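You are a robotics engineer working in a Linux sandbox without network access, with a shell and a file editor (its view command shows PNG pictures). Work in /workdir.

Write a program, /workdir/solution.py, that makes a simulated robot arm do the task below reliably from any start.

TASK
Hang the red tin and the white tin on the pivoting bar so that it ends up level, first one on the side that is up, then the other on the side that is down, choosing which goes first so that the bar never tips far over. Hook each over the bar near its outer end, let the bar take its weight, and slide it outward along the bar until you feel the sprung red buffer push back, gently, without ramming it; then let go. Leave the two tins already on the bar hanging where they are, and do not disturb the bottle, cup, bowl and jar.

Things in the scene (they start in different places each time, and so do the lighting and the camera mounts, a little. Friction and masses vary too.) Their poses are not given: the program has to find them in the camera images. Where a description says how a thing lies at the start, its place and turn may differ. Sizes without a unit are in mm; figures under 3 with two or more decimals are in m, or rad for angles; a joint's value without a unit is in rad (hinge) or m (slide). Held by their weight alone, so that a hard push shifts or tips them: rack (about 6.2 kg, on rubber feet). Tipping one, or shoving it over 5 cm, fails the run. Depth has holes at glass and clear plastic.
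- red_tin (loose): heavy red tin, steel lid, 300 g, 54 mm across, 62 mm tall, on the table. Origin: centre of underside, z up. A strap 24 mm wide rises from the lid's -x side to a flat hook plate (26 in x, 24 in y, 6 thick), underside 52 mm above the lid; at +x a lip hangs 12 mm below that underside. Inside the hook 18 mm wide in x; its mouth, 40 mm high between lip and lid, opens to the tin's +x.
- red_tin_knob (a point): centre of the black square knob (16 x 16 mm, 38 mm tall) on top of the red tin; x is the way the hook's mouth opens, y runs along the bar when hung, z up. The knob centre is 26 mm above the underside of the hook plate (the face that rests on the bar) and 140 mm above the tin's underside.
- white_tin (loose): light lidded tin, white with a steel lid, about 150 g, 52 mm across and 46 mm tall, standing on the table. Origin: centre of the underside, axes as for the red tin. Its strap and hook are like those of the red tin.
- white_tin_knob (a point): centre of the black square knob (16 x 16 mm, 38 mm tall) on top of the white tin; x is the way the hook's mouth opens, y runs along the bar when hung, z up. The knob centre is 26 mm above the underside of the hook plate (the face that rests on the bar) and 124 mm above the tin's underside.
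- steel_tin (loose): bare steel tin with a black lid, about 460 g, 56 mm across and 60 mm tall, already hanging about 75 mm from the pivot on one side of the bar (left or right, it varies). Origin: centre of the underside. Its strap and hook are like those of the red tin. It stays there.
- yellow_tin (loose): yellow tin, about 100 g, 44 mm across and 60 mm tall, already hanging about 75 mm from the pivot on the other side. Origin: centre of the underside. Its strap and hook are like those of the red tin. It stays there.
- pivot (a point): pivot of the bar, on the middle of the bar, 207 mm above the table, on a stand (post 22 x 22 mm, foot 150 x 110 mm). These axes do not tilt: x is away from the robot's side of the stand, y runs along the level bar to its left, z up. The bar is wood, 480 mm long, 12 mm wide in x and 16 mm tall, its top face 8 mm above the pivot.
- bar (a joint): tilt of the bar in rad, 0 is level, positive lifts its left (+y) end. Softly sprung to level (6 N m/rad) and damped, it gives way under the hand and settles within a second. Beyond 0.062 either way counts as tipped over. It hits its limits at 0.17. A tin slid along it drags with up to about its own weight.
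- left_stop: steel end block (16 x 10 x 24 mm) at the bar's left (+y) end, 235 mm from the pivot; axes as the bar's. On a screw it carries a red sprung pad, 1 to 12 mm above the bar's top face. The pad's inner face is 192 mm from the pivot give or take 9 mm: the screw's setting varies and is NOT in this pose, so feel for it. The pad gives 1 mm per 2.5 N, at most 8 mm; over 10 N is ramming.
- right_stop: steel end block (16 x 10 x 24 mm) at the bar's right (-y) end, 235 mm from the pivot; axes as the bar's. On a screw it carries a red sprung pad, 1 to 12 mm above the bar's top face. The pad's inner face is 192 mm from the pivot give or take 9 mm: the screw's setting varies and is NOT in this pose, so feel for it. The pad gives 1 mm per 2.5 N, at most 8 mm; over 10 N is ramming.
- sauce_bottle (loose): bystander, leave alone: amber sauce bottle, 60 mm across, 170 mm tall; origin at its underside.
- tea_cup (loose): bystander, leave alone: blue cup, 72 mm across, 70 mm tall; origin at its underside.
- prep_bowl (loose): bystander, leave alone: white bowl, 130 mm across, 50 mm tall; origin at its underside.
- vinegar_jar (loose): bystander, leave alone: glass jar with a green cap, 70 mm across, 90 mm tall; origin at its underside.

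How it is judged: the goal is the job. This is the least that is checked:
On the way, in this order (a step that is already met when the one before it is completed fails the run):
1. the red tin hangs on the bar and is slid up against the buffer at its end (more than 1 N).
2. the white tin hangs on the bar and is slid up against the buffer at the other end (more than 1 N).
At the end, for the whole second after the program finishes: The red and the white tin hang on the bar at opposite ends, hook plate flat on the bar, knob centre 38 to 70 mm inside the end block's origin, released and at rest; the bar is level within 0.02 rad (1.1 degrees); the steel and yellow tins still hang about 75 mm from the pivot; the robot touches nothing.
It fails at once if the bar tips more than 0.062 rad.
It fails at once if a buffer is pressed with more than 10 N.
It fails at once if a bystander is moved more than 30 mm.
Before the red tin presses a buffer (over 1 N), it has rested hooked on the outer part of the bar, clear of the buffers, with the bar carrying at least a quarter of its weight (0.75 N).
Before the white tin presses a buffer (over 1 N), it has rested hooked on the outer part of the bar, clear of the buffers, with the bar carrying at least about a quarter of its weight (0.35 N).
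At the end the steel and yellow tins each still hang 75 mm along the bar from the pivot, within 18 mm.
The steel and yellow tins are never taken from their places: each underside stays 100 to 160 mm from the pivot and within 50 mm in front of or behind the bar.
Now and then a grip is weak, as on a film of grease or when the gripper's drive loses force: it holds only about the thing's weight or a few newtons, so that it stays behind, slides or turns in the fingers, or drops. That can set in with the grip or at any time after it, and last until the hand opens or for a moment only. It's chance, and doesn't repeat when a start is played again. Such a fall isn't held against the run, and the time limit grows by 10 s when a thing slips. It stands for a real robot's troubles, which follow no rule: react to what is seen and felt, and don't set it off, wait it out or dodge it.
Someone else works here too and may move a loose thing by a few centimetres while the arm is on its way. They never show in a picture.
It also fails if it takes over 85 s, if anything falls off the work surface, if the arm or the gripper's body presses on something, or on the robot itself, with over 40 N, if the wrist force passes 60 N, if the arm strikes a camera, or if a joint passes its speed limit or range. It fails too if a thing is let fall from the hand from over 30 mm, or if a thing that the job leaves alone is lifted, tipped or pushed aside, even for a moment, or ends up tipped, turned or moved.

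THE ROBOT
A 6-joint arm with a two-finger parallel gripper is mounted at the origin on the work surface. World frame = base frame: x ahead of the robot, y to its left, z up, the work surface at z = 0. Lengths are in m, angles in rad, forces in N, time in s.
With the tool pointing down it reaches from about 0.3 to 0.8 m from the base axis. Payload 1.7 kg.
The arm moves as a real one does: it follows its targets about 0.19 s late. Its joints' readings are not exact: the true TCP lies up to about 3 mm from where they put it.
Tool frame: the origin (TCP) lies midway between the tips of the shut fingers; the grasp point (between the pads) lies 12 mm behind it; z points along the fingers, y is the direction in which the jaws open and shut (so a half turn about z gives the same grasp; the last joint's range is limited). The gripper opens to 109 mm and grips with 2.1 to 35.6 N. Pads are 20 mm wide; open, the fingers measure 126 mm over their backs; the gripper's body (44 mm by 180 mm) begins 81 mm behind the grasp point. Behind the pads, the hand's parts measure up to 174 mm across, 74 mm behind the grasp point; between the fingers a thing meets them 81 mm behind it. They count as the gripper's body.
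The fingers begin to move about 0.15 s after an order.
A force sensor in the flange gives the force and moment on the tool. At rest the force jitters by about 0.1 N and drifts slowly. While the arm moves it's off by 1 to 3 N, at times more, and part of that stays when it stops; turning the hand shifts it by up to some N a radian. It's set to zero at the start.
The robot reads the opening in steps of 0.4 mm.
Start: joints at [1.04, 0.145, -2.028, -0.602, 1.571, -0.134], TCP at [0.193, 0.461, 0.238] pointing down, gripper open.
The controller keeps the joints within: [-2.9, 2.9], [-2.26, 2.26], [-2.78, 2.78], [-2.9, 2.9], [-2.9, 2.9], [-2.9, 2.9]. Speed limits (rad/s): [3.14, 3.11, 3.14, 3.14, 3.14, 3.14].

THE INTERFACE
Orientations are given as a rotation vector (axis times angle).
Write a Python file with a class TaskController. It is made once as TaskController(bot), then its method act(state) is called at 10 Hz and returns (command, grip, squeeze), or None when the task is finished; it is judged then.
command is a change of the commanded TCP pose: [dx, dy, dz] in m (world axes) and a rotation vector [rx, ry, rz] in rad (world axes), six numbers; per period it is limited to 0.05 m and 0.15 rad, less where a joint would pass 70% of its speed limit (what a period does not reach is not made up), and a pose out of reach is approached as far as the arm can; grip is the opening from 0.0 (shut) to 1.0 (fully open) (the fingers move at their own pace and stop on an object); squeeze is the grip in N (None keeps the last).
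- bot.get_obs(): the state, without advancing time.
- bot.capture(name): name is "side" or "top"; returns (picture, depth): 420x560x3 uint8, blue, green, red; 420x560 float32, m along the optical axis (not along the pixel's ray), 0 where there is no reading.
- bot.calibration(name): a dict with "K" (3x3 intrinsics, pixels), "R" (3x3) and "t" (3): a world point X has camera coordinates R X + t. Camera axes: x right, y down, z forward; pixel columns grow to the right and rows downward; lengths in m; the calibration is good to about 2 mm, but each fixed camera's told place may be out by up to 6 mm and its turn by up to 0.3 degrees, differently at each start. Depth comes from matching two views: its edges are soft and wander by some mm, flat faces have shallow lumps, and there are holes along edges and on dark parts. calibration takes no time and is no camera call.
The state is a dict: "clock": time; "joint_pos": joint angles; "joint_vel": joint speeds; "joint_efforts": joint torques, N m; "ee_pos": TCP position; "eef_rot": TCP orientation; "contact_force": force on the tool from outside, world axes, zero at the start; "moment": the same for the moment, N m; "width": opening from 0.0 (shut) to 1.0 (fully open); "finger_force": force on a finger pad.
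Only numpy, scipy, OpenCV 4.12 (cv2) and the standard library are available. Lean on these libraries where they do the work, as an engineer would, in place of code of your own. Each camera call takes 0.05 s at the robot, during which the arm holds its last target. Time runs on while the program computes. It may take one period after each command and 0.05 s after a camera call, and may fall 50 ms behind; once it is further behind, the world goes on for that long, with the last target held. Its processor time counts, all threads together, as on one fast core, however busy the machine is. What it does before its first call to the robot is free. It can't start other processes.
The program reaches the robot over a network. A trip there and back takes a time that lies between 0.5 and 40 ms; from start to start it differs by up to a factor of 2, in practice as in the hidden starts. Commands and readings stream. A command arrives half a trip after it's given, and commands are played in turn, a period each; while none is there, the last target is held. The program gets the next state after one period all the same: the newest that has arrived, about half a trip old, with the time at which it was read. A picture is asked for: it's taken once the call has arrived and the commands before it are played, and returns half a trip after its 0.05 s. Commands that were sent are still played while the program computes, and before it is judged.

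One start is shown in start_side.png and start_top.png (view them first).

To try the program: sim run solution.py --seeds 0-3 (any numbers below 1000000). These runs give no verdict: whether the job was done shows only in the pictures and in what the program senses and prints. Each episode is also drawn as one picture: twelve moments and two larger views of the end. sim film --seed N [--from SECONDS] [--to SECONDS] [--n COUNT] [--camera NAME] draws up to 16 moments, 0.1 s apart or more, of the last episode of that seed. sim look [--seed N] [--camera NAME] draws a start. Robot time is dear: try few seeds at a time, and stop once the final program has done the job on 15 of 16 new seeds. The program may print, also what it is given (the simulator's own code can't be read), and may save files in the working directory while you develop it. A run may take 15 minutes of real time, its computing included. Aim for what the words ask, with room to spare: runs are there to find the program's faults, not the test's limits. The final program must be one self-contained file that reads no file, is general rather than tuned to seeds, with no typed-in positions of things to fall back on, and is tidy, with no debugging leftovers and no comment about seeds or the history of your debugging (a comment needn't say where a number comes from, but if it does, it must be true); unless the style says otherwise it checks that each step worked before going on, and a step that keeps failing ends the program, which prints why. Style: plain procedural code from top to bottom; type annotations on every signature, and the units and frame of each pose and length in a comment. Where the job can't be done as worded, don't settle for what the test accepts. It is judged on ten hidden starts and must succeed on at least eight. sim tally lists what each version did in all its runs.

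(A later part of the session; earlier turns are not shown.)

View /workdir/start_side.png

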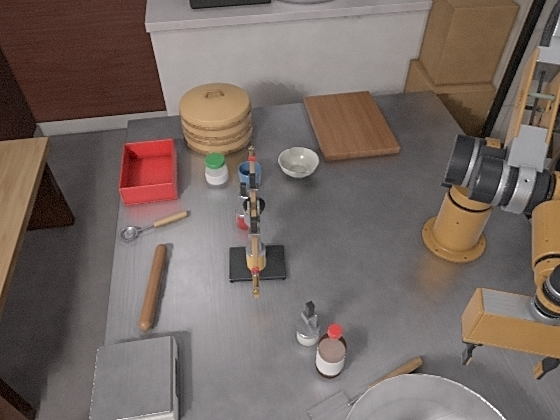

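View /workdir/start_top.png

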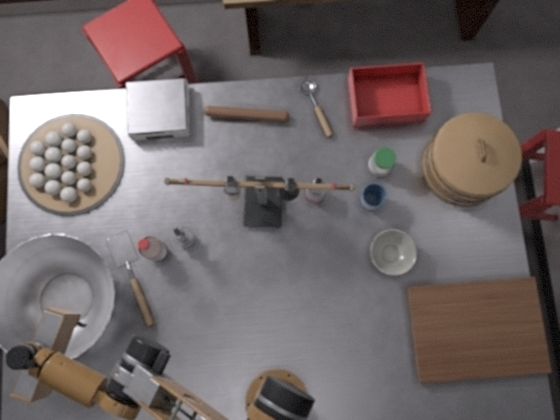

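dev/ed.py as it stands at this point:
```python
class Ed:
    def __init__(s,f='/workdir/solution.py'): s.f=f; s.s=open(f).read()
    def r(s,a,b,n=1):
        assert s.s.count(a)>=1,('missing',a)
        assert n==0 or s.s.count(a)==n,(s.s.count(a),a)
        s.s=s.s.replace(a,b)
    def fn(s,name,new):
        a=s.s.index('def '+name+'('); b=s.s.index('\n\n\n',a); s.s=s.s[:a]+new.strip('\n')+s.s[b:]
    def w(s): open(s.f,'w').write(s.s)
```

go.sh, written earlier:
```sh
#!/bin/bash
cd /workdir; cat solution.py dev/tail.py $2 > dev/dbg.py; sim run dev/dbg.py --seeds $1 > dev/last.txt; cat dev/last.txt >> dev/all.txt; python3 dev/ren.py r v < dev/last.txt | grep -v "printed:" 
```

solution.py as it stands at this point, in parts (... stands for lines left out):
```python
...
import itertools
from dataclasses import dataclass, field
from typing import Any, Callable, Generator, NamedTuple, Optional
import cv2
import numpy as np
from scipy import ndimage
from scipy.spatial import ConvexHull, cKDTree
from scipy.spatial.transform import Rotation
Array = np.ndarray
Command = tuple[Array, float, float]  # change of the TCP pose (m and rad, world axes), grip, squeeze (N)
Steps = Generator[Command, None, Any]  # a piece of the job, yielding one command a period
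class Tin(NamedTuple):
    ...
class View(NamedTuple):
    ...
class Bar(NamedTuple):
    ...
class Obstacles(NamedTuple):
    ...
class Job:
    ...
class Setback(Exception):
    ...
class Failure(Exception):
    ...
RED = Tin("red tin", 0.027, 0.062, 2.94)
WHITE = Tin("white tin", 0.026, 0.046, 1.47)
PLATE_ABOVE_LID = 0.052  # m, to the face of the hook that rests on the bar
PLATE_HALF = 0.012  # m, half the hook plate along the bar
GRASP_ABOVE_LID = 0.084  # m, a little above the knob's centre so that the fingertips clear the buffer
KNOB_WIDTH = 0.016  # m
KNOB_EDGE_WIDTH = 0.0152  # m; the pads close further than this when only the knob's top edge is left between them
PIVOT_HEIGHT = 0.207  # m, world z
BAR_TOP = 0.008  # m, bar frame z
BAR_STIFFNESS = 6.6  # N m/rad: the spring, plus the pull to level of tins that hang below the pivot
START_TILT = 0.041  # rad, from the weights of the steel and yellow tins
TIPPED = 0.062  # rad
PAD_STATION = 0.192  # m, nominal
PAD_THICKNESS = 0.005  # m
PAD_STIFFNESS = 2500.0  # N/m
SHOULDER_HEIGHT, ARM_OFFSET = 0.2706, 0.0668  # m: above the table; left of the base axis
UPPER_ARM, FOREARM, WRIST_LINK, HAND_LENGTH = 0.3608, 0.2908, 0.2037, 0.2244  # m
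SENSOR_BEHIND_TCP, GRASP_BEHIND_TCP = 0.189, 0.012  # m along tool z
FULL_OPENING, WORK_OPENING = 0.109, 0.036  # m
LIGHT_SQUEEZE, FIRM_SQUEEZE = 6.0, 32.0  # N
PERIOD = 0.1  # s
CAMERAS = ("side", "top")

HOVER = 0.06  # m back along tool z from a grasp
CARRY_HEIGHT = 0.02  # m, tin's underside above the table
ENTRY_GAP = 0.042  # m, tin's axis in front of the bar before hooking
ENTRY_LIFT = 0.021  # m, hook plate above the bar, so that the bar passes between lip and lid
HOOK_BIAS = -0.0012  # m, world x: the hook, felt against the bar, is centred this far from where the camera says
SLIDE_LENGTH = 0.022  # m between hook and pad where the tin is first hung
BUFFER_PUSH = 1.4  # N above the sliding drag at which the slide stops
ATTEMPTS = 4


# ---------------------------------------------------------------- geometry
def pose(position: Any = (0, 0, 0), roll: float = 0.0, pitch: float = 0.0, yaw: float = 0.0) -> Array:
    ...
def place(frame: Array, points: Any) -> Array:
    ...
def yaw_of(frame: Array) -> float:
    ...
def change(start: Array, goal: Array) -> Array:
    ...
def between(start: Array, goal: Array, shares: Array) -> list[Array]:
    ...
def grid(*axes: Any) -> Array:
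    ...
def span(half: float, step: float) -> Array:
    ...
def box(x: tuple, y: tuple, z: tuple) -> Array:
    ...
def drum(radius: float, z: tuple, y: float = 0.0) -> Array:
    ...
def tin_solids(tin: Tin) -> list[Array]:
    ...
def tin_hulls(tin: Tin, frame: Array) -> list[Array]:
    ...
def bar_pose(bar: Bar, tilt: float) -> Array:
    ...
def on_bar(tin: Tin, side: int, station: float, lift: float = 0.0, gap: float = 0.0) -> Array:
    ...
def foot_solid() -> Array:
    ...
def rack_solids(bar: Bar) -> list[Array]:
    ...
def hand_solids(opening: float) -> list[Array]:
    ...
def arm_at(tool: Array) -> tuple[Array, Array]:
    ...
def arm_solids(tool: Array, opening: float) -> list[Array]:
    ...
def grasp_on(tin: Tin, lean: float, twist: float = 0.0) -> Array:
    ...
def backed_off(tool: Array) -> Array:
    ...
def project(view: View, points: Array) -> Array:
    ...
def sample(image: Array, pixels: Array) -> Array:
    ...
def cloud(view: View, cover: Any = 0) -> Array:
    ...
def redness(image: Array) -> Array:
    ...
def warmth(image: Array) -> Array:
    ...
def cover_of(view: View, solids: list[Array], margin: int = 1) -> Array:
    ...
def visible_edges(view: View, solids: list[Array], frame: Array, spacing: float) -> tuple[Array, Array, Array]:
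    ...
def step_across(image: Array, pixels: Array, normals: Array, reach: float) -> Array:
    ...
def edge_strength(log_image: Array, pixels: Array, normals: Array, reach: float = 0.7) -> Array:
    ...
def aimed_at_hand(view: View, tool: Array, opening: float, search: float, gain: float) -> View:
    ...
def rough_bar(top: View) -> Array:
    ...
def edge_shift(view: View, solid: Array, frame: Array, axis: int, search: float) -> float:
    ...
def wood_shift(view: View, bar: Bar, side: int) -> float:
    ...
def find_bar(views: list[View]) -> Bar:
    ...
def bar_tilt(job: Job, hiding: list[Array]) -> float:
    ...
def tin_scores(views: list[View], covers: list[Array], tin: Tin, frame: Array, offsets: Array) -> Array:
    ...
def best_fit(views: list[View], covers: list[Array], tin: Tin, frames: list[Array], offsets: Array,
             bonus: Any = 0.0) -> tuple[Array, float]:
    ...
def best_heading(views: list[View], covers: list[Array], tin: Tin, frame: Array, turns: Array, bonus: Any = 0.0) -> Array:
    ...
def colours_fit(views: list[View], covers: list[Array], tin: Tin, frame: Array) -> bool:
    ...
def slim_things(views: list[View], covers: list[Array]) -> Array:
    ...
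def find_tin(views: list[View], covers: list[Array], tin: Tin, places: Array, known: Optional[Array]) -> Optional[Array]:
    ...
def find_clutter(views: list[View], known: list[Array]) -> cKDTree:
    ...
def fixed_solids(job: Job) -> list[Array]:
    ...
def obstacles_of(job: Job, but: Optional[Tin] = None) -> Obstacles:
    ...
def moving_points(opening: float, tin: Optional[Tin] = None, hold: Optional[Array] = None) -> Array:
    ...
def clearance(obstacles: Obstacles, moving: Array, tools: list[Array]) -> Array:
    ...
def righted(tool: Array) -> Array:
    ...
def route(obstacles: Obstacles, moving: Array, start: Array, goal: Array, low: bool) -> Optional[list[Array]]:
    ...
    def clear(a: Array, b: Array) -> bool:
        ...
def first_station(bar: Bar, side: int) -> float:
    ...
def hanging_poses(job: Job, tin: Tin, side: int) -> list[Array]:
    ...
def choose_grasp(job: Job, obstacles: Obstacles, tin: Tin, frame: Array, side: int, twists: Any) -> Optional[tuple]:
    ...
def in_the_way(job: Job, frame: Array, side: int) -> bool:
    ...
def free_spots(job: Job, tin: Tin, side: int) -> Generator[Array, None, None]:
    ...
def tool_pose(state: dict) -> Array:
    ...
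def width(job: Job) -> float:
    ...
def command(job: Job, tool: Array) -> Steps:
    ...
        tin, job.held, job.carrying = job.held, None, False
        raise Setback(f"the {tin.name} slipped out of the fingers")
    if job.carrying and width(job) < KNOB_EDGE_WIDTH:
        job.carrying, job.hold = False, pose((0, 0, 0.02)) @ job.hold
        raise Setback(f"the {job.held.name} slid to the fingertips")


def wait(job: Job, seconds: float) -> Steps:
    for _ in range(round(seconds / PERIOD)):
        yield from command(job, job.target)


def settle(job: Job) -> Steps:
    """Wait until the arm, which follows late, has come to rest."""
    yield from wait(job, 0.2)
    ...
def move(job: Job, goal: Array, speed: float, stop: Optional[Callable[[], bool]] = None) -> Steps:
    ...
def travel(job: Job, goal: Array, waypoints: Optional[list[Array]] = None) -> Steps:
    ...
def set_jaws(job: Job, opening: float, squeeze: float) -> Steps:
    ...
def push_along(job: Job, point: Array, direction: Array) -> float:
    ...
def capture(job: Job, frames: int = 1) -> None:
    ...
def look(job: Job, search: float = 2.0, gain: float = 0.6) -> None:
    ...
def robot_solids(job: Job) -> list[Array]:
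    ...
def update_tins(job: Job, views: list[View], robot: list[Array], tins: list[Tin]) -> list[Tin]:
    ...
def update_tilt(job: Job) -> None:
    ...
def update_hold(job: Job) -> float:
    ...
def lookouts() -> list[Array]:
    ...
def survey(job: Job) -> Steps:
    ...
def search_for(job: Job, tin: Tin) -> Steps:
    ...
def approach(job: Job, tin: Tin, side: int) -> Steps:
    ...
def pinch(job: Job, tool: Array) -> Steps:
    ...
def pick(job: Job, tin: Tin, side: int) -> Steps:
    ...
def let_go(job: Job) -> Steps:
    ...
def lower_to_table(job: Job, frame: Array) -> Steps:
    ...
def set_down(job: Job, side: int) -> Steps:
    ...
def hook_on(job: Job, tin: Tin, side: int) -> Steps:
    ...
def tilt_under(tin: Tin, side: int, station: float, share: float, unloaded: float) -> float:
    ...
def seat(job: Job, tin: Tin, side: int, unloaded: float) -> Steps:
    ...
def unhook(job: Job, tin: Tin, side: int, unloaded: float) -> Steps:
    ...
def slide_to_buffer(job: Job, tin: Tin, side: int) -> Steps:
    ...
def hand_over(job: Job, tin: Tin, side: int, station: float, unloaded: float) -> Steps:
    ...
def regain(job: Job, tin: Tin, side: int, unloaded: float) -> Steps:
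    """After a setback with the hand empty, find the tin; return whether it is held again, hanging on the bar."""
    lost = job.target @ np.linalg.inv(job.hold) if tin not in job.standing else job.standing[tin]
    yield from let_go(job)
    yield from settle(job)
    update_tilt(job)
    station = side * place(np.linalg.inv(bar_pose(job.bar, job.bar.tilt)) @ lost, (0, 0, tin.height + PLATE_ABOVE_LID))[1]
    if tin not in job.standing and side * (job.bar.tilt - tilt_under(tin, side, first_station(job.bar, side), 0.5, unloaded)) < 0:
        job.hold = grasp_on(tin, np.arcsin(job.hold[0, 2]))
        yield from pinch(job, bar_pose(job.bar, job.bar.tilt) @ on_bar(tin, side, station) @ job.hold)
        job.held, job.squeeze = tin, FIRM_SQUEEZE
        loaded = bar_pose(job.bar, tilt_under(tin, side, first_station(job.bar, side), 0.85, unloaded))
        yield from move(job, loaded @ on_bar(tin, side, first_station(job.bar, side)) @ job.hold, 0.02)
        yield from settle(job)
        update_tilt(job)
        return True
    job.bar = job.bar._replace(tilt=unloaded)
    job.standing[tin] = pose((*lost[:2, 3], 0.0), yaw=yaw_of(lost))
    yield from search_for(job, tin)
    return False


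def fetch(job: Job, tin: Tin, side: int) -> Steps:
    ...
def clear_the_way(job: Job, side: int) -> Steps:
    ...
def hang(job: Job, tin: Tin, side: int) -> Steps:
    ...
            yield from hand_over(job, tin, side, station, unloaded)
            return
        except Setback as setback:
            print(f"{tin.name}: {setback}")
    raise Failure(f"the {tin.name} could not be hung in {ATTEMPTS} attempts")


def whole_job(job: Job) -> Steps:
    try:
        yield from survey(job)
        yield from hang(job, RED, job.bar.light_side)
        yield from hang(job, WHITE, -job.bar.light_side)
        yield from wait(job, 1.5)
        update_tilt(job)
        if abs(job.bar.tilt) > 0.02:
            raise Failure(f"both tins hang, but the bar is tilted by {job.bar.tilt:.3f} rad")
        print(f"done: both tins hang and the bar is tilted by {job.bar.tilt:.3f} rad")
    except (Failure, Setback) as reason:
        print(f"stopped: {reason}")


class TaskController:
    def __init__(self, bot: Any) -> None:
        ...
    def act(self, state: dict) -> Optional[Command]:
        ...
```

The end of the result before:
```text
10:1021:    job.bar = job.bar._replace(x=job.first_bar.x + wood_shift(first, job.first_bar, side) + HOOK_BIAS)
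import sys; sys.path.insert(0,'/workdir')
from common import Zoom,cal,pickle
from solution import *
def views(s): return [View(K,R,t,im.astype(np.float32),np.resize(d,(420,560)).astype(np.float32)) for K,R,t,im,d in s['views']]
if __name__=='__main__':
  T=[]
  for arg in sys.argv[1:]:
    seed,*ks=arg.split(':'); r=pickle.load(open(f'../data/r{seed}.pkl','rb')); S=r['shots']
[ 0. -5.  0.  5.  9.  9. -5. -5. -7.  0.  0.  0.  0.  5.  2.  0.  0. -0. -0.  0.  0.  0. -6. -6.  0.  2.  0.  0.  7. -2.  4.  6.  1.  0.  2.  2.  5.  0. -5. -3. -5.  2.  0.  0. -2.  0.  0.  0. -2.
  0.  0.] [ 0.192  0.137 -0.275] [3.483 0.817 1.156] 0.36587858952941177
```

```bash
cd /workdir/dev; ./go.sh 29,31-33
```

```text
seed 29: ran (48.36 s, 1.58 s of it while the program computed)
  peaks (forces smoothed over 0.04 s; joint_speed as a share of its limit): {'wrist_N': 4.76, 'joint_speed': 0.54}
      2.8        . find_bar (0.07s) [ 0.5368 -0.1095 -0.0715  0.041 ][0.1821 0.1926]
      2.8        . update_tins (1.20s) red tin [0.5175 0.1915] 16 white tin [ 0.4535 -0.2215] 30
      0.0-  2.8 survey ->  
      5.5         . update_tins (0.19s) red tin [0.5175 0.1925] 16 white tin [ 0.4535 -0.2205] 30
      2.8-  5.5  approach -> [0.6 0.  1. ] 
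      5.5-  7.4  pinch -> 0.006 w 15.9
      8.7        . update_hold (0.19s) slid 0.0 score 0.00 moved [ 0.2 -0.   0. ] pitch -0.00
      2.8-  8.7 pick -> 1.0 
      8.7        . route (0.04s) 3 legs maxz 0.27
     11.2        . update_hold (0.19s) slid 0.0 score 0.00 moved [ 0.5  0.  -0. ] pitch -0.00
     11.2        . wood_shift (0.00s) 0.2
      8.7- 12.9 hook_on ->  
     16.4        . update_tilt (0.07s) 0.020 plate [  0.3 148.4   0.4]
     17.1        . update_tilt (0.07s) -0.012 plate [  0.3 148.4   0.6]
     18.0        . update_tilt (0.07s) -0.012 plate [  0.2 148.4   0.4]
     12.9- 18.0 seat ->  
    red tin: felt the buffer push back with 2.6 N
     18.0- 22.7 slide_to_buffer -> 0.171 
     23.1        . update_tilt (0.08s) -0.012 plate [  0.2 172.    0.3]
     25.4        . update_tilt (0.07s) -0.037
     22.7- 25.4 hand_over ->  
     27.5         . update_tins (0.14s) white tin [ 0.4515 -0.2215] 30
     25.4- 27.5  approach -> [0.45 0.   1.  ] 
     27.5- 29.4  pinch -> 0.006 w 15.9
     30.5        . update_hold (0.22s) slid 0.0 score 0.00 moved [-1. -0. -0.] pitch -0.00
     25.4- 30.5 pick -> 1.0 
     30.5        . route (0.04s) 3 legs maxz 0.26
     32.9        . update_hold (0.16s) slid 0.0 score 0.00 moved [ 1. -0. -0.] pitch -0.00
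     32.9        . wood_shift (0.00s) -1.5
     30.5- 34.6 hook_on ->  
     36.9        . update_tilt (0.08s) -0.006 plate [   0.3 -157.9    1.2]
     37.8        . update_tilt (0.06s) -0.004 plate [   0.  -158.1    0.9]
     34.6- 37.8 seat ->  
    white tin: felt the buffer push back with 2.8 N
     37.8- 42.5 slide_to_buffer -> 0.182 
     42.9        . update_tilt (0.08s) -0.006 plate [   0.2 -182.2    0.8]
     45.4        . update_tilt (0.06s) 0.000
     42.5- 45.4 hand_over ->  
     47.0       . update_tilt (0.08s) 0.003
    done: both tins hang and the bar is tilted by 0.003 rad
seed 31: ran (48.64 s, 1.91 s of it while the program computed)
  peaks (forces smoothed over 0.04 s; joint_speed as a share of its limit): {'wrist_N': 4.22, 'joint_speed': 0.34}; upsets: ['red_tin was moved 18 mm at 4.5 s']
      2.8        . find_bar (0.09s) [ 0.6173 -0.005  -0.0036  0.041 ][0.1853 0.1948]
      2.8        . update_tins (1.21s) red tin [0.4235 0.1865] -5 white tin [ 0.4035 -0.2355] 5
      0.0-  2.8 survey ->  
      5.6         . update_tins (0.56s) red tin [0.4245 0.2055] 0 white tin [ 0.4035 -0.2345] 5
      6.8         . update_tins (0.18s) red tin [0.4245 0.2055] 0 white tin [ 0.4025 -0.2345] 5
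      2.8-  6.8  approach -> [0.45 0.   1.  ] 
      6.8-  8.8  pinch -> 0.03 w 16.3
     10.3        . update_hold (0.19s) slid 0.0 score 0.00 moved [-0.5  0.   0. ] pitch -0.00
      2.8- 10.3 pick -> 1.0 
     10.3        . route (0.04s) 3 legs maxz 0.26
     12.5        . update_hold (0.19s) slid 0.0 score 0.00 moved [-0.3  0.1 -0. ] pitch 0.00
     12.5        . wood_shift (0.00s) -0.8
     10.3- 14.2 hook_on ->  
     18.1        . update_tilt (0.07s) 0.023 plate [  0.3 151.6   0.4]
     18.8        . update_tilt (0.07s) -0.009 plate [  0.4 151.5   0.5]
     19.6        . update_tilt (0.07s) -0.017 plate [  0.1 151.7   0.8]
     14.2- 19.6 seat ->  
    red tin: felt the buffer push back with 3.0 N
     19.6- 23.5 slide_to_buffer -> 0.172 
     23.9        . update_tilt (0.07s) -0.016 plate [  0.3 173.3   0.7]
     26.2        . update_tilt (0.08s) -0.033
     23.5- 26.2 hand_over ->  
     28.7         . update_tins (0.17s) white tin [ 0.3995 -0.2365] 5
     26.2- 28.7  approach -> [0.45 0.   1.  ] 
     28.7- 30.7  pinch -> 0.079 w 17.0
     31.7        . update_hold (0.21s) slid 0.0 score 0.00 moved [-0.  0. -0.] pitch 0.00
     26.2- 31.7 pick -> 1.0 
     31.7        . route (0.03s) 3 legs maxz 0.26
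     34.1        . update_hold (0.20s) slid 0.0 score 0.00 moved [-0.3 -0.1 -0. ] pitch 0.00
     34.1        . wood_shift (0.00s) -3.3
     31.7- 35.8 hook_on ->  
     38.2        . update_tilt (0.07s) -0.004 plate [   0.4 -160.1    1. ]
     38.9        . update_tilt (0.08s) 0.011 plate [  -0.3 -160.1    0.8]
     35.8- 38.9 seat ->  
    white tin: felt the buffer push back with 2.7 N
     38.9- 43.0 slide_to_buffer -> 0.182 
     43.4        . update_tilt (0.07s) -0.002 plate [   0.3 -182.6    0.5]
     45.6        . update_tilt (0.10s) 0.003
     43.0- 45.6 hand_over ->  
     47.3       . update_tilt (0.07s) 0.007
    done: both tins hang and the bar is tilted by 0.007 rad
seed 32: ran (47.45 s, 1.49 s of it while the program computed)
  peaks (forces smoothed over 0.04 s; joint_speed as a share of its limit): {'wrist_N': 4.15, 'joint_speed': 0.28}
      2.8        . find_bar (0.07s) [ 0.6594  0.0382  0.1048 -0.041 ][0.2002 0.2012]
      2.8        . update_tins (1.10s) red tin [ 0.5175 -0.0225] 7 white tin [0.4205 0.2305] 0
      0.0-  2.8 survey ->  
      5.3         . update_tins (0.17s) red tin [ 0.5175 -0.0225] 7 white tin [0.4205 0.2305] 0
      2.8-  5.3  approach -> [0.45 0.   1.  ] 
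      5.3-  7.3  pinch -> 0.03 w 16.3
      8.4        . update_hold (0.18s) slid 0.0 score 0.00 moved [ 0.5  0.  -0. ] pitch -0.00
      2.8-  8.4 pick -> 1.0 
      8.4        . route (0.04s) 3 legs maxz 0.26
     10.9        . update_hold (0.33s) slid 0.0 score 0.00 moved [ 1.3 -0.1 -0. ] pitch -0.00
     10.9        . wood_shift (0.01s) -0.5
      8.4- 12.7 hook_on ->  
     16.8        . update_tilt (0.07s) -0.017 plate [   0.3 -166.8    0.2]
     17.5        . update_tilt (0.07s) 0.012 plate [   0.4 -166.7    0.8]
     18.3        . update_tilt (0.07s) 0.029 plate [   0.1 -166.8    0.5]
     12.7- 18.3 seat ->  
    red tin: felt the buffer push back with 2.6 N
     18.3- 22.8 slide_to_buffer -> 0.19 
     23.2        . update_tilt (0.07s) 0.022 plate [   0.3 -190.2    0.5]
     25.5        . update_tilt (0.06s) 0.042
     22.8- 25.5 hand_over ->  
     28.0         . update_tins (0.14s) white tin [0.4215 0.2305] 0
     25.5- 28.0  approach -> [0.45 0.   1.  ] 
     28.0- 30.0  pinch -> 0.006 w 15.9
     31.3        . update_hold (0.18s) slid 0.0 score 0.00 moved [-0.5 -0.  -0. ] pitch -0.00
     25.5- 31.3 pick -> 1.0 
     31.3        . route (0.06s) 3 legs maxz 0.27
     33.7        . update_hold (0.19s) slid 0.0 score 0.00 moved [-0.3  0.1 -0. ] pitch 0.00
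     33.7        . wood_shift (0.00s) 0.5
     31.3- 35.4 hook_on ->  
     37.6        . update_tilt (0.06s) 0.013 plate [  0.4 166.5   0.6]
     38.3        . update_tilt (0.07s) 0.005 plate [ -0.  166.7   1.5]
     35.4- 38.3 seat ->  
    white tin: felt the buffer push back with 2.7 N
     38.3- 41.8 slide_to_buffer -> 0.186 
     42.2        . update_tilt (0.07s) 0.009 plate [  0.3 187.1   0.9]
     44.5        . update_tilt (0.06s) 0.002
     41.8- 44.5 hand_over ->  
     46.1       . update_tilt (0.05s) 0.002
    done: both tins hang and the bar is tilted by 0.002 rad
seed 33: ran (47.99 s, 2.02 s of it while the program computed)
  peaks (forces smoothed over 0.04 s; joint_speed as a share of its limit): {'wrist_N': 4.17, 'joint_speed': 0.31}; upsets: ['red_tin was moved 18 mm at 4.5 s']
      2.8        . find_bar (0.08s) [ 0.5816 -0.0836 -0.0644  0.041 ][0.189  0.1945]
      2.8        . update_tins (1.15s) red tin [0.4685 0.0815] 28 white tin [ 0.4375 -0.1765] -9
      0.0-  2.8 survey ->  
      5.4         . update_tins (0.56s) red tin [0.4845 0.0835] 28 white tin [ 0.4365 -0.1765] -9
      6.7         . update_tins (0.52s) red tin [0.4855 0.0835] 28 white tin [ 0.4325 -0.1775] -18
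      2.8-  6.7  approach -> [0.45 0.   1.  ] 
      6.7-  8.9  pinch -> 0.006 w 15.9
      9.9        . update_hold (0.21s) slid 0.0 score 0.00 moved [0.7 0.  0. ] pitch 0.00
      2.8-  9.9 pick -> 1.0 
      9.9        . route (0.04s) 3 legs maxz 0.26
     12.2        . update_hold (0.20s) slid 0.0 score 0.00 moved [0. 0. 0.] pitch 0.00
     12.2        . wood_shift (0.01s) -0.8
      9.9- 13.9 hook_on ->  
     17.7        . update_tilt (0.07s) 0.025 plate [  0.3 155.4   0.7]
     18.5        . update_tilt (0.06s) -0.005 plate [  0.3 155.2   0.7]
     19.2        . update_tilt (0.08s) -0.017 plate [  0.2 155.5   0.8]
     13.9- 19.2 seat ->  
    red tin: felt the buffer push back with 2.9 N
     19.2- 23.6 slide_to_buffer -> 0.176 
     24.0        . update_tilt (0.07s) -0.019 plate [  0.3 177.9   1. ]
     26.4        . update_tilt (0.08s) -0.038
     23.6- 26.4 hand_over ->  
     28.3         . update_tins (0.14s) white tin [ 0.4355 -0.1755] -18
     26.4- 28.3  approach -> [0.3 0.  1. ] 
     28.3- 30.3  pinch -> 0.006 w 15.9
     31.5        . update_hold (0.19s) slid 0.0 score 0.00 moved [0.7 0.  0. ] pitch -0.00
     26.4- 31.5 pick -> 1.0 
     31.5        . route (0.04s) 3 legs maxz 0.26
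     34.1        . update_hold (0.18s) slid 0.0 score 0.00 moved [-0.2 -0.  -0. ] pitch -0.00
     34.1        . wood_shift (0.01s) -2.0
     31.5- 35.8 hook_on ->  
     38.0        . update_tilt (0.07s) -0.012 plate [   0.3 -160.     0.3]
     38.8        . update_tilt (0.09s) -0.002 plate [   0.1 -160.     1.1]
     35.8- 38.8 seat ->  
    white tin: felt the buffer push back with 2.6 N
     38.8- 42.6 slide_to_buffer -> 0.181 
     43.0        . update_tilt (0.07s) -0.006 plate [   0.3 -181.3    0.9]
     45.0        . update_tilt (0.07s) 0.002
     42.6- 45.0 hand_over ->  
     46.7       . update_tilt (0.07s) 0.004
    done: both tins hang and the bar is tilted by 0.004 rad
seed 29 drawn, picture: /workdir/pics/film_79_29.png
seed 31 drawn, picture: /workdir/pics/film_79_31.png
seed 32 drawn, picture: /workdir/pics/film_79_32.png
seed 33 drawn, picture: /workdir/pics/film_79_33.png
4 run
```

```bash
cd /workdir/dev; cat > f1.py <<'E'

_F=dict(on=False,n={},done=set())
def FAULT(job,c):
    import hashlib
    k=int(abs(job.bot.calibration('top')['t'][0])*1e7)
    plan=_PLAN
    tin=job.held
    if tin is not None and tin not in _F['done'] and not _F['on']:
        ph,delay,mode=plan[tin.name[0]]
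        if ph in _STK:
            _F['n'][tin]=_F['n'].get(tin,0)+1
            if _F['n'][tin]>delay: _F['on']=mode; _F['done'].add(tin); _F['t']=_t(); print('%5.1f FAULT %s'%(_t(),mode))
    if _F['on']:
        if c[1]>0.2: _F['on']=False
        elif _F['on']=='weak': return c[0],c[1],2.1
        elif _F['on']=='open':
            if _t()-_F['t']<.35: return c[0],.19,5
            _F['on']=False
    return c
E
(cat f1.py; echo "_PLAN=dict(r=('hook_on',12,'weak'),w=('slide_to_buffer',3,'weak'))") > fa.py; ./go.sh 29 dev/fa.py | grep -v "update_tins\|route"
(cat f1.py; echo "_PLAN=dict(r=('seat',30,'open'),w=('slide_to_buffer',10,'open'))") > fa.py; ./go.sh 32 dev/fa.py | grep -v "update_tins\|route"
```

```text
seed 29: ran (47.33 s, 1.48 s of it while the program computed)
  peaks (forces smoothed over 0.04 s; joint_speed as a share of its limit): {'wrist_N': 4.05, 'joint_speed': 0.54}
      2.8        . find_bar (0.07s) [ 0.5368 -0.1095 -0.0715  0.041 ][0.1821 0.1926]
      0.0-  2.8 survey ->  
      2.8-  5.4  approach -> [0.6 0.  1. ] 
      5.4-  7.4  pinch -> 0.006 w 15.9
      8.6        . update_hold (0.19s) slid 0.0 score 0.00 moved [-0.2  0.  -0. ] pitch 0.00
      2.8-  8.6 pick -> 1.0 
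      9.9 FAULT weak
     11.2        . update_hold (0.18s) slid 0.0 score 0.00 moved [-0.2  0.  -0. ] pitch 0.00
     11.2        . wood_shift (0.00s) 0.2
      8.6- 12.8 hook_on ->  
     16.4        . update_tilt (0.05s) 0.017 plate [  0.3 148.4   0.8]
     17.3        . update_tilt (0.09s) -0.015 plate [  0.1 148.4   0.7]
     12.8- 17.3 seat ->  
    red tin: felt the buffer push back with 2.3 N
     17.3- 22.0 slide_to_buffer -> 0.171 
     22.4        . update_tilt (0.08s) -0.017 plate [  0.2 172.    1.1]
     24.7        . update_tilt (0.07s) -0.037
     22.0- 24.7 hand_over ->  
     24.7- 26.7  approach -> [0.45 0.   1.  ] 
     26.7- 28.6  pinch -> 0.006 w 15.9
     29.7        . update_hold (0.21s) slid 0.0 score 0.00 moved [-1. -0. -0.] pitch -0.00
     24.7- 29.7 pick -> 1.0 
     32.2        . update_hold (0.19s) slid 0.0 score 0.00 moved [ 0.5 -0.  -0. ] pitch 0.00
     32.2        . wood_shift (0.00s) -1.2
     29.7- 33.9 hook_on ->  
     36.1        . update_tilt (0.08s) -0.006 plate [   0.3 -157.9    1.2]
     37.0        . update_tilt (0.08s) -0.006 plate [   0.1 -158.     0.7]
     33.9- 37.0 seat ->  
     37.4 FAULT weak
    white tin: felt the buffer push back with 2.0 N
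     37.0- 41.8 slide_to_buffer -> 0.182 
     42.2        . update_tilt (0.07s) -0.005 plate [   0.3 -182.2    1.1]
     44.4        . update_tilt (0.07s) 0.000
     41.8- 44.4 hand_over ->  
     46.0       . update_tilt (0.07s) 0.003
    done: both tins hang and the bar is tilted by 0.003 rad
seed 29 drawn, picture: /workdir/pics/film_80_29.png
1 run
seed 32: ran (46.73 s, 1.49 s of it while the program computed)
  peaks (forces smoothed over 0.04 s; joint_speed as a share of its limit): {'wrist_N': 4.18, 'joint_speed': 0.28}
      2.8        . find_bar (0.07s) [ 0.6594  0.0382  0.1048 -0.041 ][0.2002 0.2012]
      0.0-  2.8 survey ->  
      2.8-  5.3  approach -> [0.45 0.   1.  ] 
      5.3-  7.4  pinch -> 0.03 w 16.3
      8.4        . update_hold (0.19s) slid 0.0 score 0.00 moved [ 0.5 -0.  -0. ] pitch -0.00
      2.8-  8.4 pick -> 1.0 
     11.0        . update_hold (0.21s) slid 0.0 score 0.00 moved [ 1.  -0.1 -0. ] pitch -0.00
     11.0        . wood_shift (0.00s) -0.8
      8.4- 12.7 hook_on ->  
     16.4 FAULT open
     16.8        . update_tilt (0.06s) 0.023 plate [   0.7 -166.5    7.7]
     12.7- 17.8 seat ->  
    red tin: felt the buffer push back with 2.5 N
     17.8- 22.7 slide_to_buffer -> 0.191 
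     23.1        . update_tilt (0.09s) 0.037 plate [   0.3 -191.3    3.1]
     25.4        . update_tilt (0.08s) 0.042
     22.7- 25.4 hand_over ->  
     25.4- 27.9  approach -> [0.45 0.   1.  ] 
     27.9- 29.9  pinch -> 0.006 w 15.9
     31.2        . update_hold (0.16s) slid 0.0 score 0.00 moved [-0.3 -0.  -0. ] pitch -0.00
     25.4- 31.2 pick -> 1.0 
     33.6        . update_hold (0.19s) slid 0.0 score 0.00 moved [-0.  0. -0.] pitch 0.00
     33.6        . wood_shift (0.00s) 0.8
     31.2- 35.2 hook_on ->  
     37.5        . update_tilt (0.07s) 0.013 plate [  0.4 166.5   0.6]
     38.1        . update_tilt (0.06s) 0.005 plate [ -0.  166.7   1.5]
     35.2- 38.1 seat ->  
     39.1 FAULT open
    white tin: felt the buffer push back with 2.8 N
     38.1- 41.8 slide_to_buffer -> 0.186 
     42.2        . update_tilt (0.07s) 0.001 plate [  0.3 187.3   2.4]
     43.8        . update_tilt (0.06s) 0.002
     41.8- 43.8 hand_over ->  
     45.4       . update_tilt (0.07s) 0.001
    done: both tins hang and the bar is tilted by 0.001 rad
seed 32 drawn, picture: /workdir/pics/film_81_32.png
1 run
```

```bash
cd /workdir/dev; (cat f1.py; echo "_PLAN=dict(r=('seat',2,'open'),w=('hook_on',22,'open'))") > fa.py; ./go.sh 29,32 dev/fa.py | grep -v "route"
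```

```text
seed 29: ran (43.28 s, 1.77 s of it while the program computed)
  peaks (forces smoothed over 0.04 s; joint_speed as a share of its limit): {'wrist_N': 4.05, 'joint_speed': 0.54}
      2.8        . find_bar (0.07s) [ 0.5368 -0.1095 -0.0715  0.041 ][0.1821 0.1926]
      2.8        . update_tins (1.20s) red tin [0.5175 0.1915] 16 white tin [ 0.4535 -0.2215] 30
      0.0-  2.8 survey ->  
      5.5         . update_tins (0.20s) red tin [0.5175 0.1925] 16 white tin [ 0.4535 -0.2205] 30
      2.8-  5.5  approach -> [0.6 0.  1. ] 
      5.5-  7.4  pinch -> 0.006 w 15.9
      8.6        . update_hold (0.19s) slid 0.0 score 0.00 moved [1. 0. 0.] pitch 0.00
      2.8-  8.6 pick -> 1.0 
     11.1        . update_hold (0.21s) slid 0.0 score 0.00 moved [ 0.5  0.  -0. ] pitch -0.00
     11.1        . wood_shift (0.00s) 0.2
      8.6- 12.8 hook_on ->  
     13.0 FAULT open
    red tin: the red tin slipped out of the fingers
     15.5        . update_tilt (0.07s) -0.022
     15.5- 17.7  pinch -> 0.006 w 15.9
     18.3        . update_tilt (0.07s) -0.023 plate [  0.5 148.3   1.4]
     13.7- 18.3 regain -> 1.0 
    red tin: felt the buffer push back with 2.9 N
     18.3- 22.9 slide_to_buffer -> 0.171 
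     23.3        . update_tilt (0.07s) -0.020 plate [  0.2 172.3   1.4]
     25.6        . update_tilt (0.07s) -0.037
     22.9- 25.6 hand_over ->  
     27.6         . update_tins (0.11s) white tin [ 0.4515 -0.2225] 30
     25.6- 27.6  approach -> [0.45 0.   1.  ] 
     27.6- 29.5  pinch -> 0.006 w 15.9
     30.6        . update_hold (0.17s) slid 0.0 score 0.00 moved [-0. -0. -0.] pitch 0.00
     25.6- 30.6 pick -> 1.0 
     33.0        . update_hold (0.18s) slid 0.0 score 0.00 moved [ 0.3 -0.  -0. ] pitch 0.00
     33.0        . wood_shift (0.00s) -1.8
     33.0 FAULT open
    white tin: the white tin slipped out of the fingers
     35.6        . update_tilt (0.07s) -0.038
     35.8         . update_tins (0.12s) none
     37.5         . update_tins (0.12s) none
     40.0         . update_tins (0.17s) none
     41.9         . update_tins (0.11s) none
    stopped: the white tin is not standing anywhere in sight
seed 32: ran (45.14 s, 1.79 s of it while the program computed)
  peaks (forces smoothed over 0.04 s; joint_speed as a share of its limit): {'wrist_N': 4.17, 'joint_speed': 0.42}
      2.8        . find_bar (0.07s) [ 0.6594  0.0382  0.1048 -0.041 ][0.2002 0.2012]
      2.8        . update_tins (1.22s) red tin [ 0.5175 -0.0225] 7 white tin [0.4205 0.2305] 0
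      0.0-  2.8 survey ->  
      5.4         . update_tins (0.16s) red tin [ 0.5175 -0.0205] 7 white tin [0.4205 0.2315] 0
      2.8-  5.4  approach -> [0.45 0.   1.  ] 
      5.4-  7.4  pinch -> 0.03 w 16.3
      8.4        . update_hold (0.21s) slid 0.0 score 0.00 moved [ 0.3 -0.  -0. ] pitch -0.00
      2.8-  8.4 pick -> 1.0 
     11.0        . update_hold (0.19s) slid 0.0 score 0.00 moved [ 1.3 -0.  -0. ] pitch -0.00
     11.0        . wood_shift (0.00s) -0.5
      8.4- 12.7 hook_on ->  
     12.9 FAULT open
    red tin: the red tin slipped out of the fingers
     15.4        . update_tilt (0.07s) 0.035
     15.4- 17.5  pinch -> 0.006 w 15.9
     18.1        . update_tilt (0.07s) 0.031 plate [   0.1 -167.2    0.9]
     13.6- 18.1 regain -> 1.0 
    red tin: felt the buffer push back with 3.0 N
     18.1- 22.6 slide_to_buffer -> 0.189 
     23.0        . update_tilt (0.06s) 0.025 plate [   0.3 -189.9    1. ]
     25.4        . update_tilt (0.08s) 0.043
     22.6- 25.4 hand_over ->  
     27.9         . update_tins (0.17s) white tin [0.4215 0.2305] 0
     25.4- 27.9  approach -> [0.45 0.   1.  ] 
     27.9- 29.9  pinch -> 0.006 w 15.9
     31.2        . update_hold (0.23s) slid 0.0 score 0.00 moved [ 0. -0.  0.] pitch 0.00
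     25.4- 31.2 pick -> 1.0 
     33.6        . update_hold (0.18s) slid 0.0 score 0.00 moved [-0.   0.1 -0. ] pitch -0.00
     33.6        . wood_shift (0.00s) 0.8
     33.6 FAULT open
    white tin: the white tin slipped out of the fingers
     36.0        . update_tilt (0.07s) 0.043
     36.1         . update_tins (0.12s) none
     37.6         . update_tins (0.13s) none
     39.7         . update_tins (0.11s) none
     43.8         . update_tins (0.12s) none
    stopped: the white tin is not standing anywhere in sight
seed 29 drawn, picture: /workdir/pics/film_83_29.png
seed 32 drawn, picture: /workdir/pics/film_83_32.png
2 run
```

View /workdir/pics/film_83_29.png

View /workdir/pics/film_83_32.png

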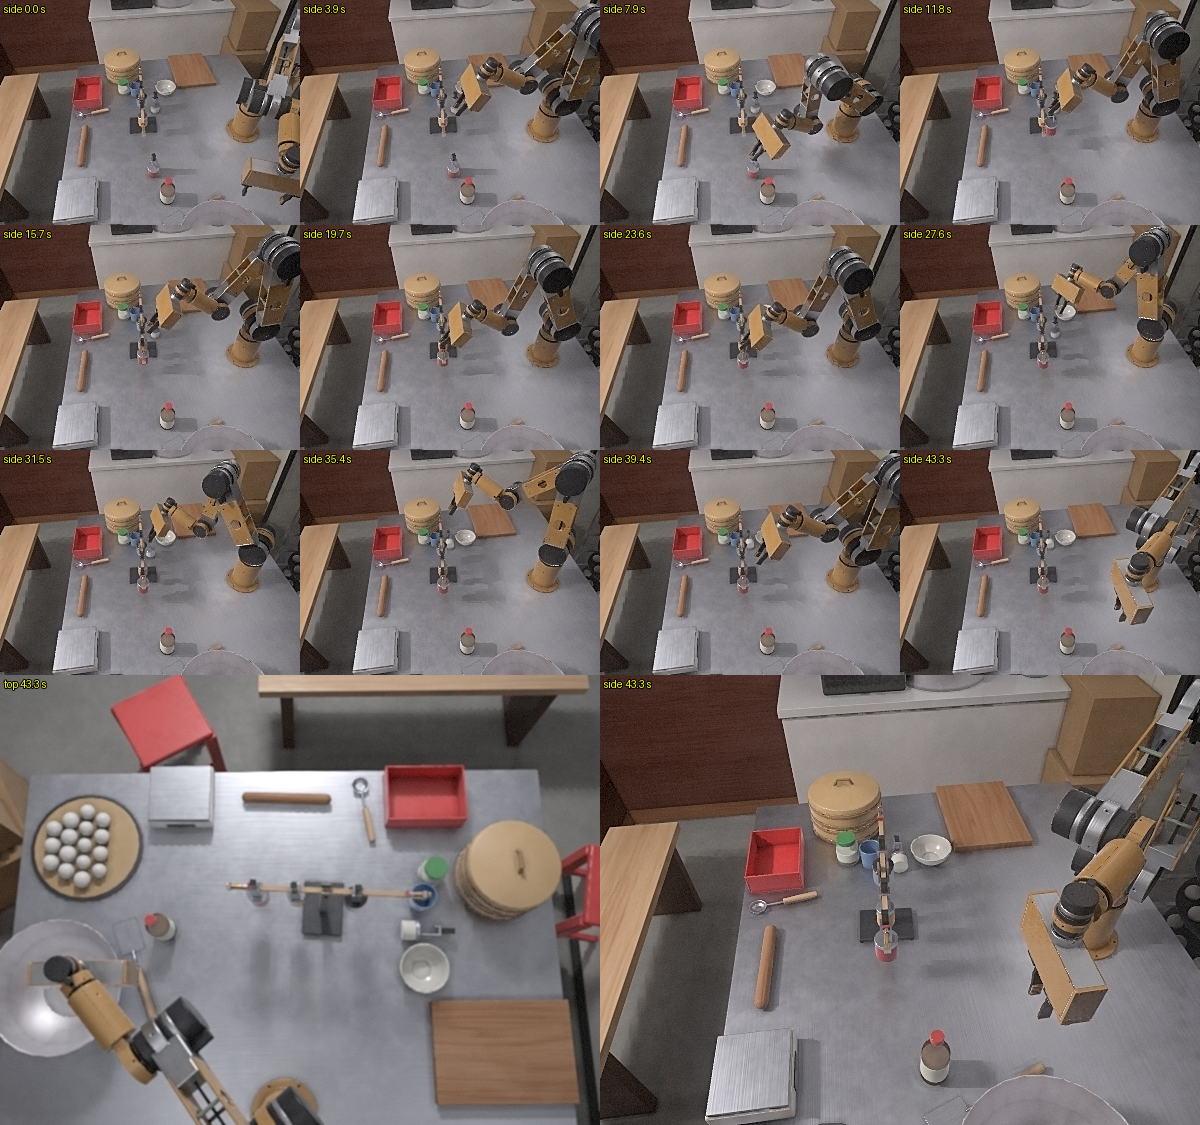

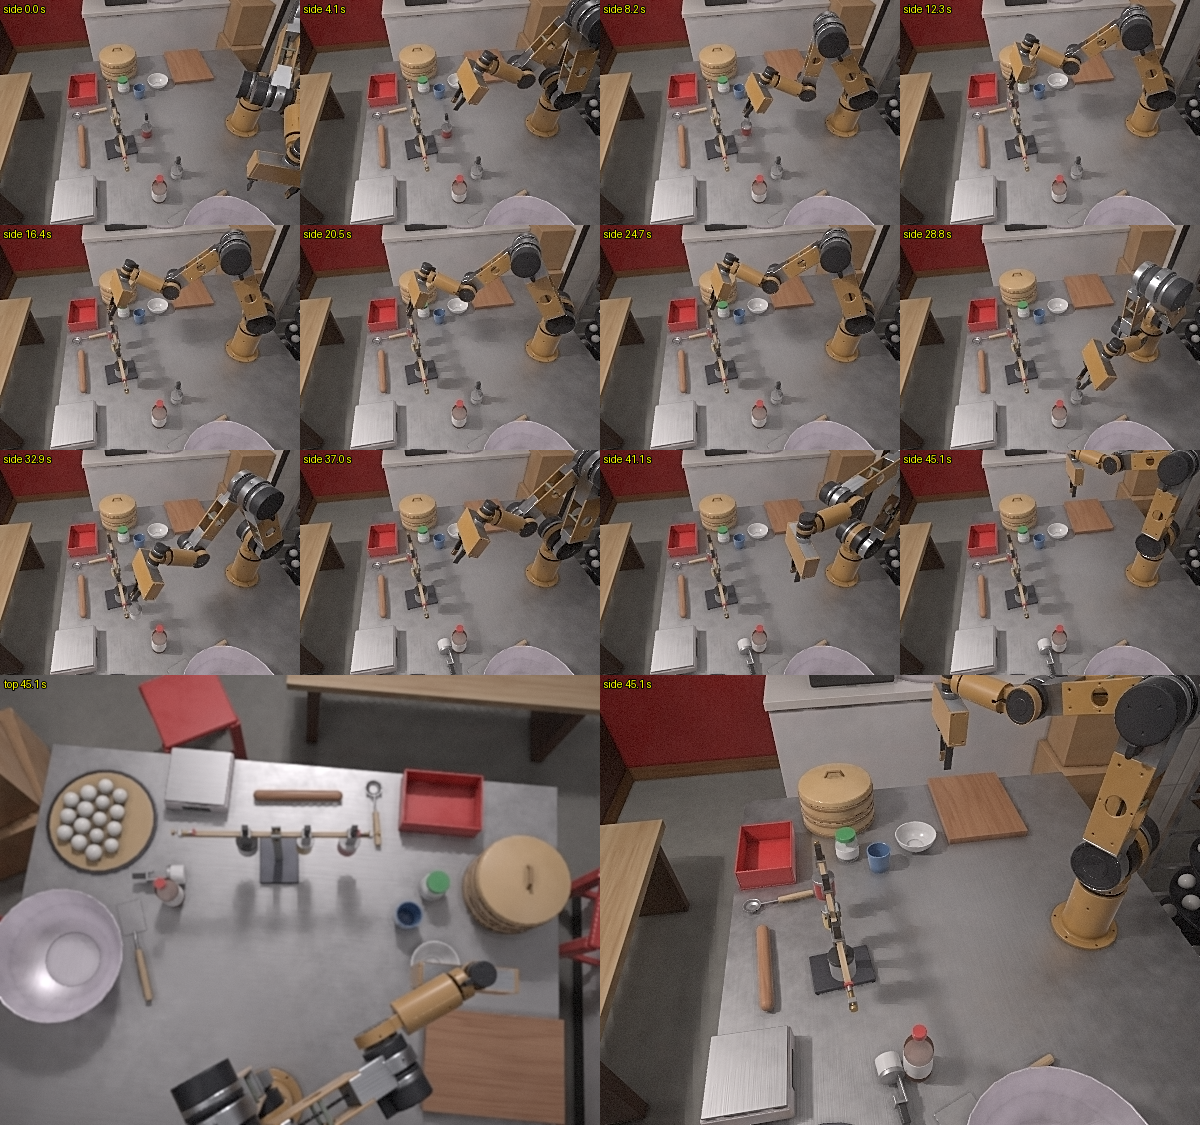

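```bash
cd /workdir/dev; cat > e2.py <<'E'
from ed import Ed
e=Ed()
e.r("# m, world x: the hook, felt against the bar, is centred this far from where the camera says","# m, world x: where the hook sits centred on the bar, less where the side camera puts that")
e.r('''def wait(job: Job, seconds: float) -> Steps:
''','''def wait(job: Job, seconds: float) -> Steps:
    """Hold the target."""
''')
e.r('''def whole_job(job: Job) -> Steps:
''','''def whole_job(job: Job) -> Steps:
    """Hang both tins, check that the bar is level, and print how it ended."""
''')
e.r('''    if tin not in job.standing and side * (job.bar.tilt - tilt_under(tin, side, first_station(job.bar, side), 0.5, unloaded)) < 0:
''','''    half_laden = tilt_under(tin, side, first_station(job.bar, side), 0.5, unloaded)  # rad
    if tin not in job.standing and side * (job.bar.tilt - half_laden) < 0:
''')
e.r('''    station = side * place(np.linalg.inv(bar_pose(job.bar, job.bar.tilt)) @ lost, (0, 0, tin.height + PLATE_ABOVE_LID))[1]
''','''    plate = place(lost, (0, 0, tin.height + PLATE_ABOVE_LID))  # m, world frame
    station = side * place(np.linalg.inv(bar_pose(job.bar, job.bar.tilt)), plate)[1]  # m
''')
e.r('''if tin not in job.standing else job.standing[tin]
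''','''if tin not in job.standing else job.standing[tin]  # tin pose
''')
e.w()
E
python3 e2.py; cd ..; python3 - <<'E'
import ast,re
s=open('solution.py').read(); t=ast.parse(s)
names=[n.id for n in ast.walk(t) if isinstance(n,ast.Name) and isinstance(n.ctx,ast.Load)]
for n in t.body:
    if isinstance(n,(ast.FunctionDef,ast.ClassDef)) and n.name not in names: print('unused',n.name)
    if isinstance(n,ast.Assign):
        for x in ast.walk(n.targets[0]):
            if isinstance(x,ast.Name) and x.id not in names: print('unused',x.id)
    if isinstance(n,(ast.Import,ast.ImportFrom)):
        for a in n.names:
            if (a.asname or a.name) not in names: print('unused import',a.name)
for f in ast.walk(t):
    if isinstance(f,ast.FunctionDef):
        if f.returns is None or any(a.annotation is None and a.arg!='self' for a in f.args.args): print('annot',f.name)
        ld={n.id for n in ast.walk(f) if isinstance(n,ast.Name) and isinstance(n.ctx,ast.Load)}
        for n in ast.walk(f):
            if isinstance(n,ast.Name) and isinstance(n.ctx,ast.Store) and n.id not in ld and n.id!='_': print('unused local',f.name,n.id)
        for a in f.args.args:
            if a.arg not in ld: print('unused arg',f.name,a.arg)
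print(max(map(len,s.splitlines())), re.findall(r'(?i)seed|debug|dbg|open\(',s))
E
sim run solution.py --seeds 100-103
```

```text
unused TaskController
124 []
seed 100: ran (47.93 s, 1.71 s of it while the program computed)
  peaks (forces smoothed over 0.04 s; joint_speed as a share of its limit): {'wrist_N': 4.35, 'joint_speed': 0.31}
  printed:
    red tin: felt the buffer push back with 2.5 N
    white tin: felt the buffer push back with 3.0 N
    done: both tins hang and the bar is tilted by 0.007 rad
seed 101: ran (48.23 s, 1.4 s of it while the program computed)
  peaks (forces smoothed over 0.04 s; joint_speed as a share of its limit): {'wrist_N': 4.21, 'joint_speed': 0.28}
  printed:
    red tin: felt the buffer push back with 2.7 N
    white tin: felt the buffer push back with 2.5 N
    done: both tins hang and the bar is tilted by -0.002 rad
seed 102: ran (52.31 s, 2.26 s of it while the program computed)
  peaks (forces smoothed over 0.04 s; joint_speed as a share of its limit): {'wrist_N': 3.99, 'joint_speed': 0.52}; upsets: ['red_tin was moved 26 mm at 4.8 s']
  printed:
    red tin: felt the buffer push back with 2.9 N
    white tin: felt the buffer push back with 2.7 N
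    done: both tins hang and the bar is tilted by 0.000 rad
seed 103: ran (63.83 s, 1.86 s of it while the program computed)
  peaks (forces smoothed over 0.04 s; joint_speed as a share of its limit): {'wrist_N': 9.08, 'joint_speed': 0.37}; upsets: ['red_tin was moved 18 mm at 5.3 s']
  printed:
    red tin: felt the buffer push back with 2.3 N
    white tin: felt the buffer push back with 2.9 N
    done: both tins hang and the bar is tilted by 0.005 rad
seed 100 drawn, picture: /workdir/pics/film_87_100.png
seed 101 drawn, picture: /workdir/pics/film_87_101.png
seed 102 drawn, picture: /workdir/pics/film_87_102.png
seed 103 drawn, picture: /workdir/pics/film_87_103.png
4 run
```

View /workdir/pics/film_87_103.png

```bash
cd /workdir; sim run solution.py --seeds 104-109
```

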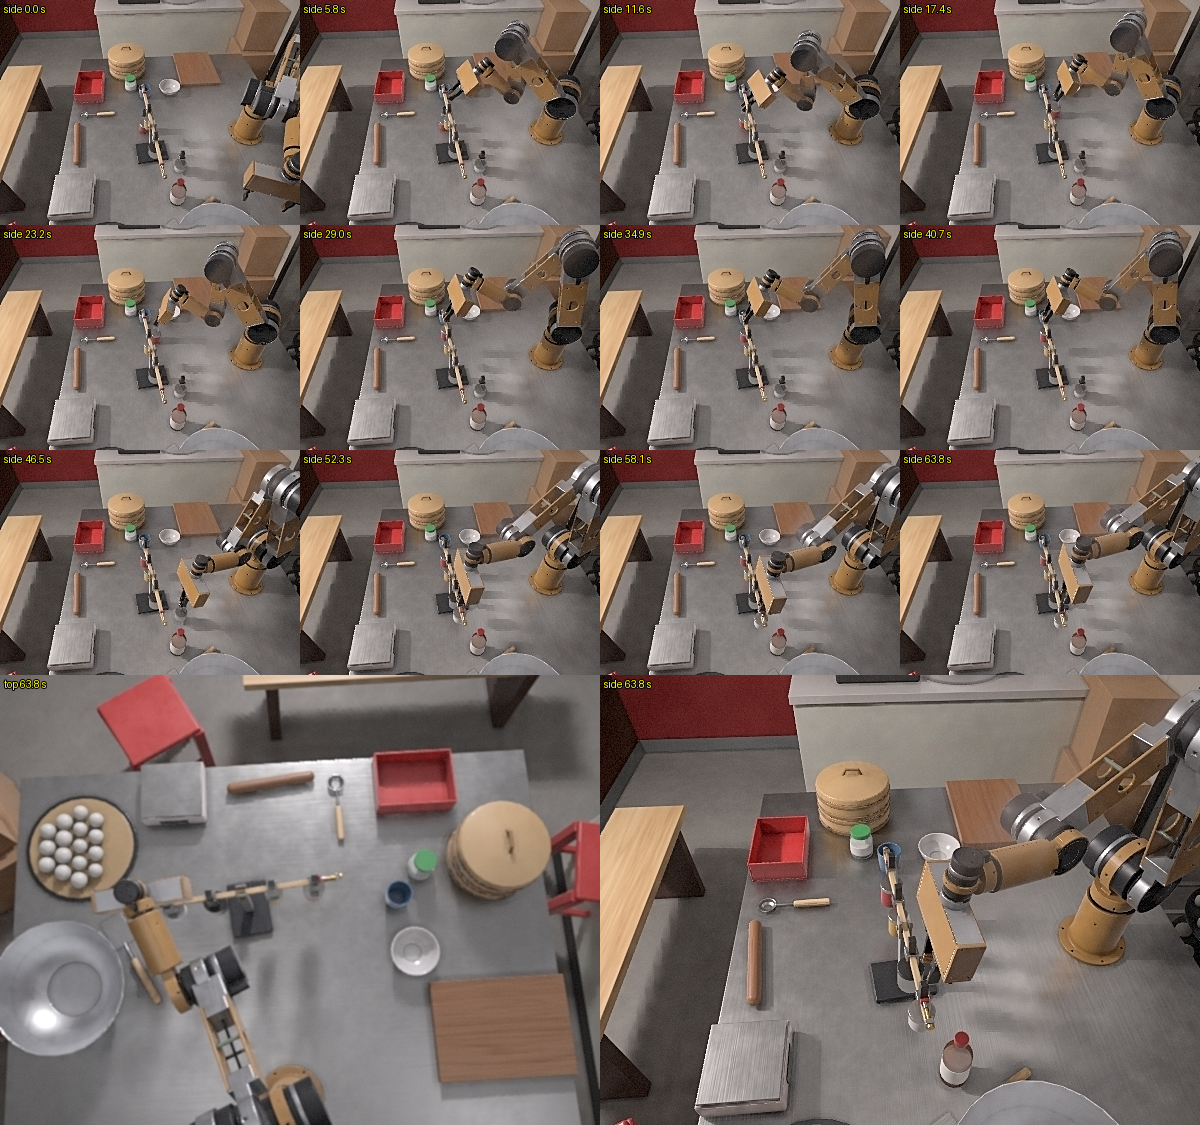

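```text
seed 104: ran (48.24 s, 1.51 s of it while the program computed)
  peaks (forces smoothed over 0.04 s; joint_speed as a share of its limit): {'wrist_N': 4.11, 'joint_speed': 0.33}
  printed:
    red tin: felt the buffer push back with 2.8 N
    white tin: felt the buffer push back with 2.9 N
    done: both tins hang and the bar is tilted by -0.004 rad
seed 105: ran (66.59 s, 2.3 s of it while the program computed)
  peaks (forces smoothed over 0.04 s; joint_speed as a share of its limit): {'wrist_N': 4.08, 'joint_speed': 0.42}; upsets: ['red_tin was moved 29 mm at 4.7 s']
  printed:
    red tin: the red tin did not come up with the hand
    red tin: the red tin did not come up with the hand
    red tin: felt the buffer push back with 3.0 N
    white tin: felt the buffer push back with 3.0 N
    done: both tins hang and the bar is tilted by -0.001 rad
seed 106: ran (49.23 s, 1.43 s of it while the program computed)
  peaks (forces smoothed over 0.04 s; joint_speed as a share of its limit): {'wrist_N': 4.27, 'joint_speed': 0.35}
  printed:
    red tin: felt the buffer push back with 3.0 N
    white tin: felt the buffer push back with 2.5 N
    done: both tins hang and the bar is tilted by -0.001 rad
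seed 107: ran (59.42 s, 1.72 s of it while the program computed)
  peaks (forces smoothed over 0.04 s; joint_speed as a share of its limit): {'wrist_N': 4.22, 'joint_speed': 0.37}
  printed:
    red tin: felt the buffer push back with 2.5 N
    white tin: the white tin did not come up with the hand
    white tin: felt the buffer push back with 3.1 N
    done: both tins hang and the bar is tilted by 0.006 rad
seed 108: ran (58.63 s, 1.96 s of it while the program computed)
  peaks (forces smoothed over 0.04 s; joint_speed as a share of its limit): {'wrist_N': 4.3, 'joint_speed': 0.4}; upsets: ['red_tin was moved 27 mm at 4.5 s']
  printed:
    red tin: felt the buffer push back with 2.8 N
    white tin: the white tin did not come up with the hand
    white tin: felt the buffer push back with 2.6 N
    done: both tins hang and the bar is tilted by 0.005 rad
seed 109: ran (49.73 s, 1.91 s of it while the program computed)
  peaks (forces smoothed over 0.04 s; joint_speed as a share of its limit): {'wrist_N': 4.01, 'joint_speed': 0.35}
  printed:
    red tin: felt the buffer push back with 2.8 N
    white tin: felt the buffer push back with 2.6 N
    done: both tins hang and the bar is tilted by 0.003 rad
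seed 104 drawn, picture: /workdir/pics/film_93_104.png
seed 105 drawn, picture: /workdir/pics/film_93_105.png
seed 106 drawn, picture: /workdir/pics/film_93_106.png
seed 107 drawn, picture: /workdir/pics/film_93_107.png
seed 108 drawn, picture: /workdir/pics/film_93_108.png
seed 109 drawn, picture: /workdir/pics/film_93_109.png
6 run
```

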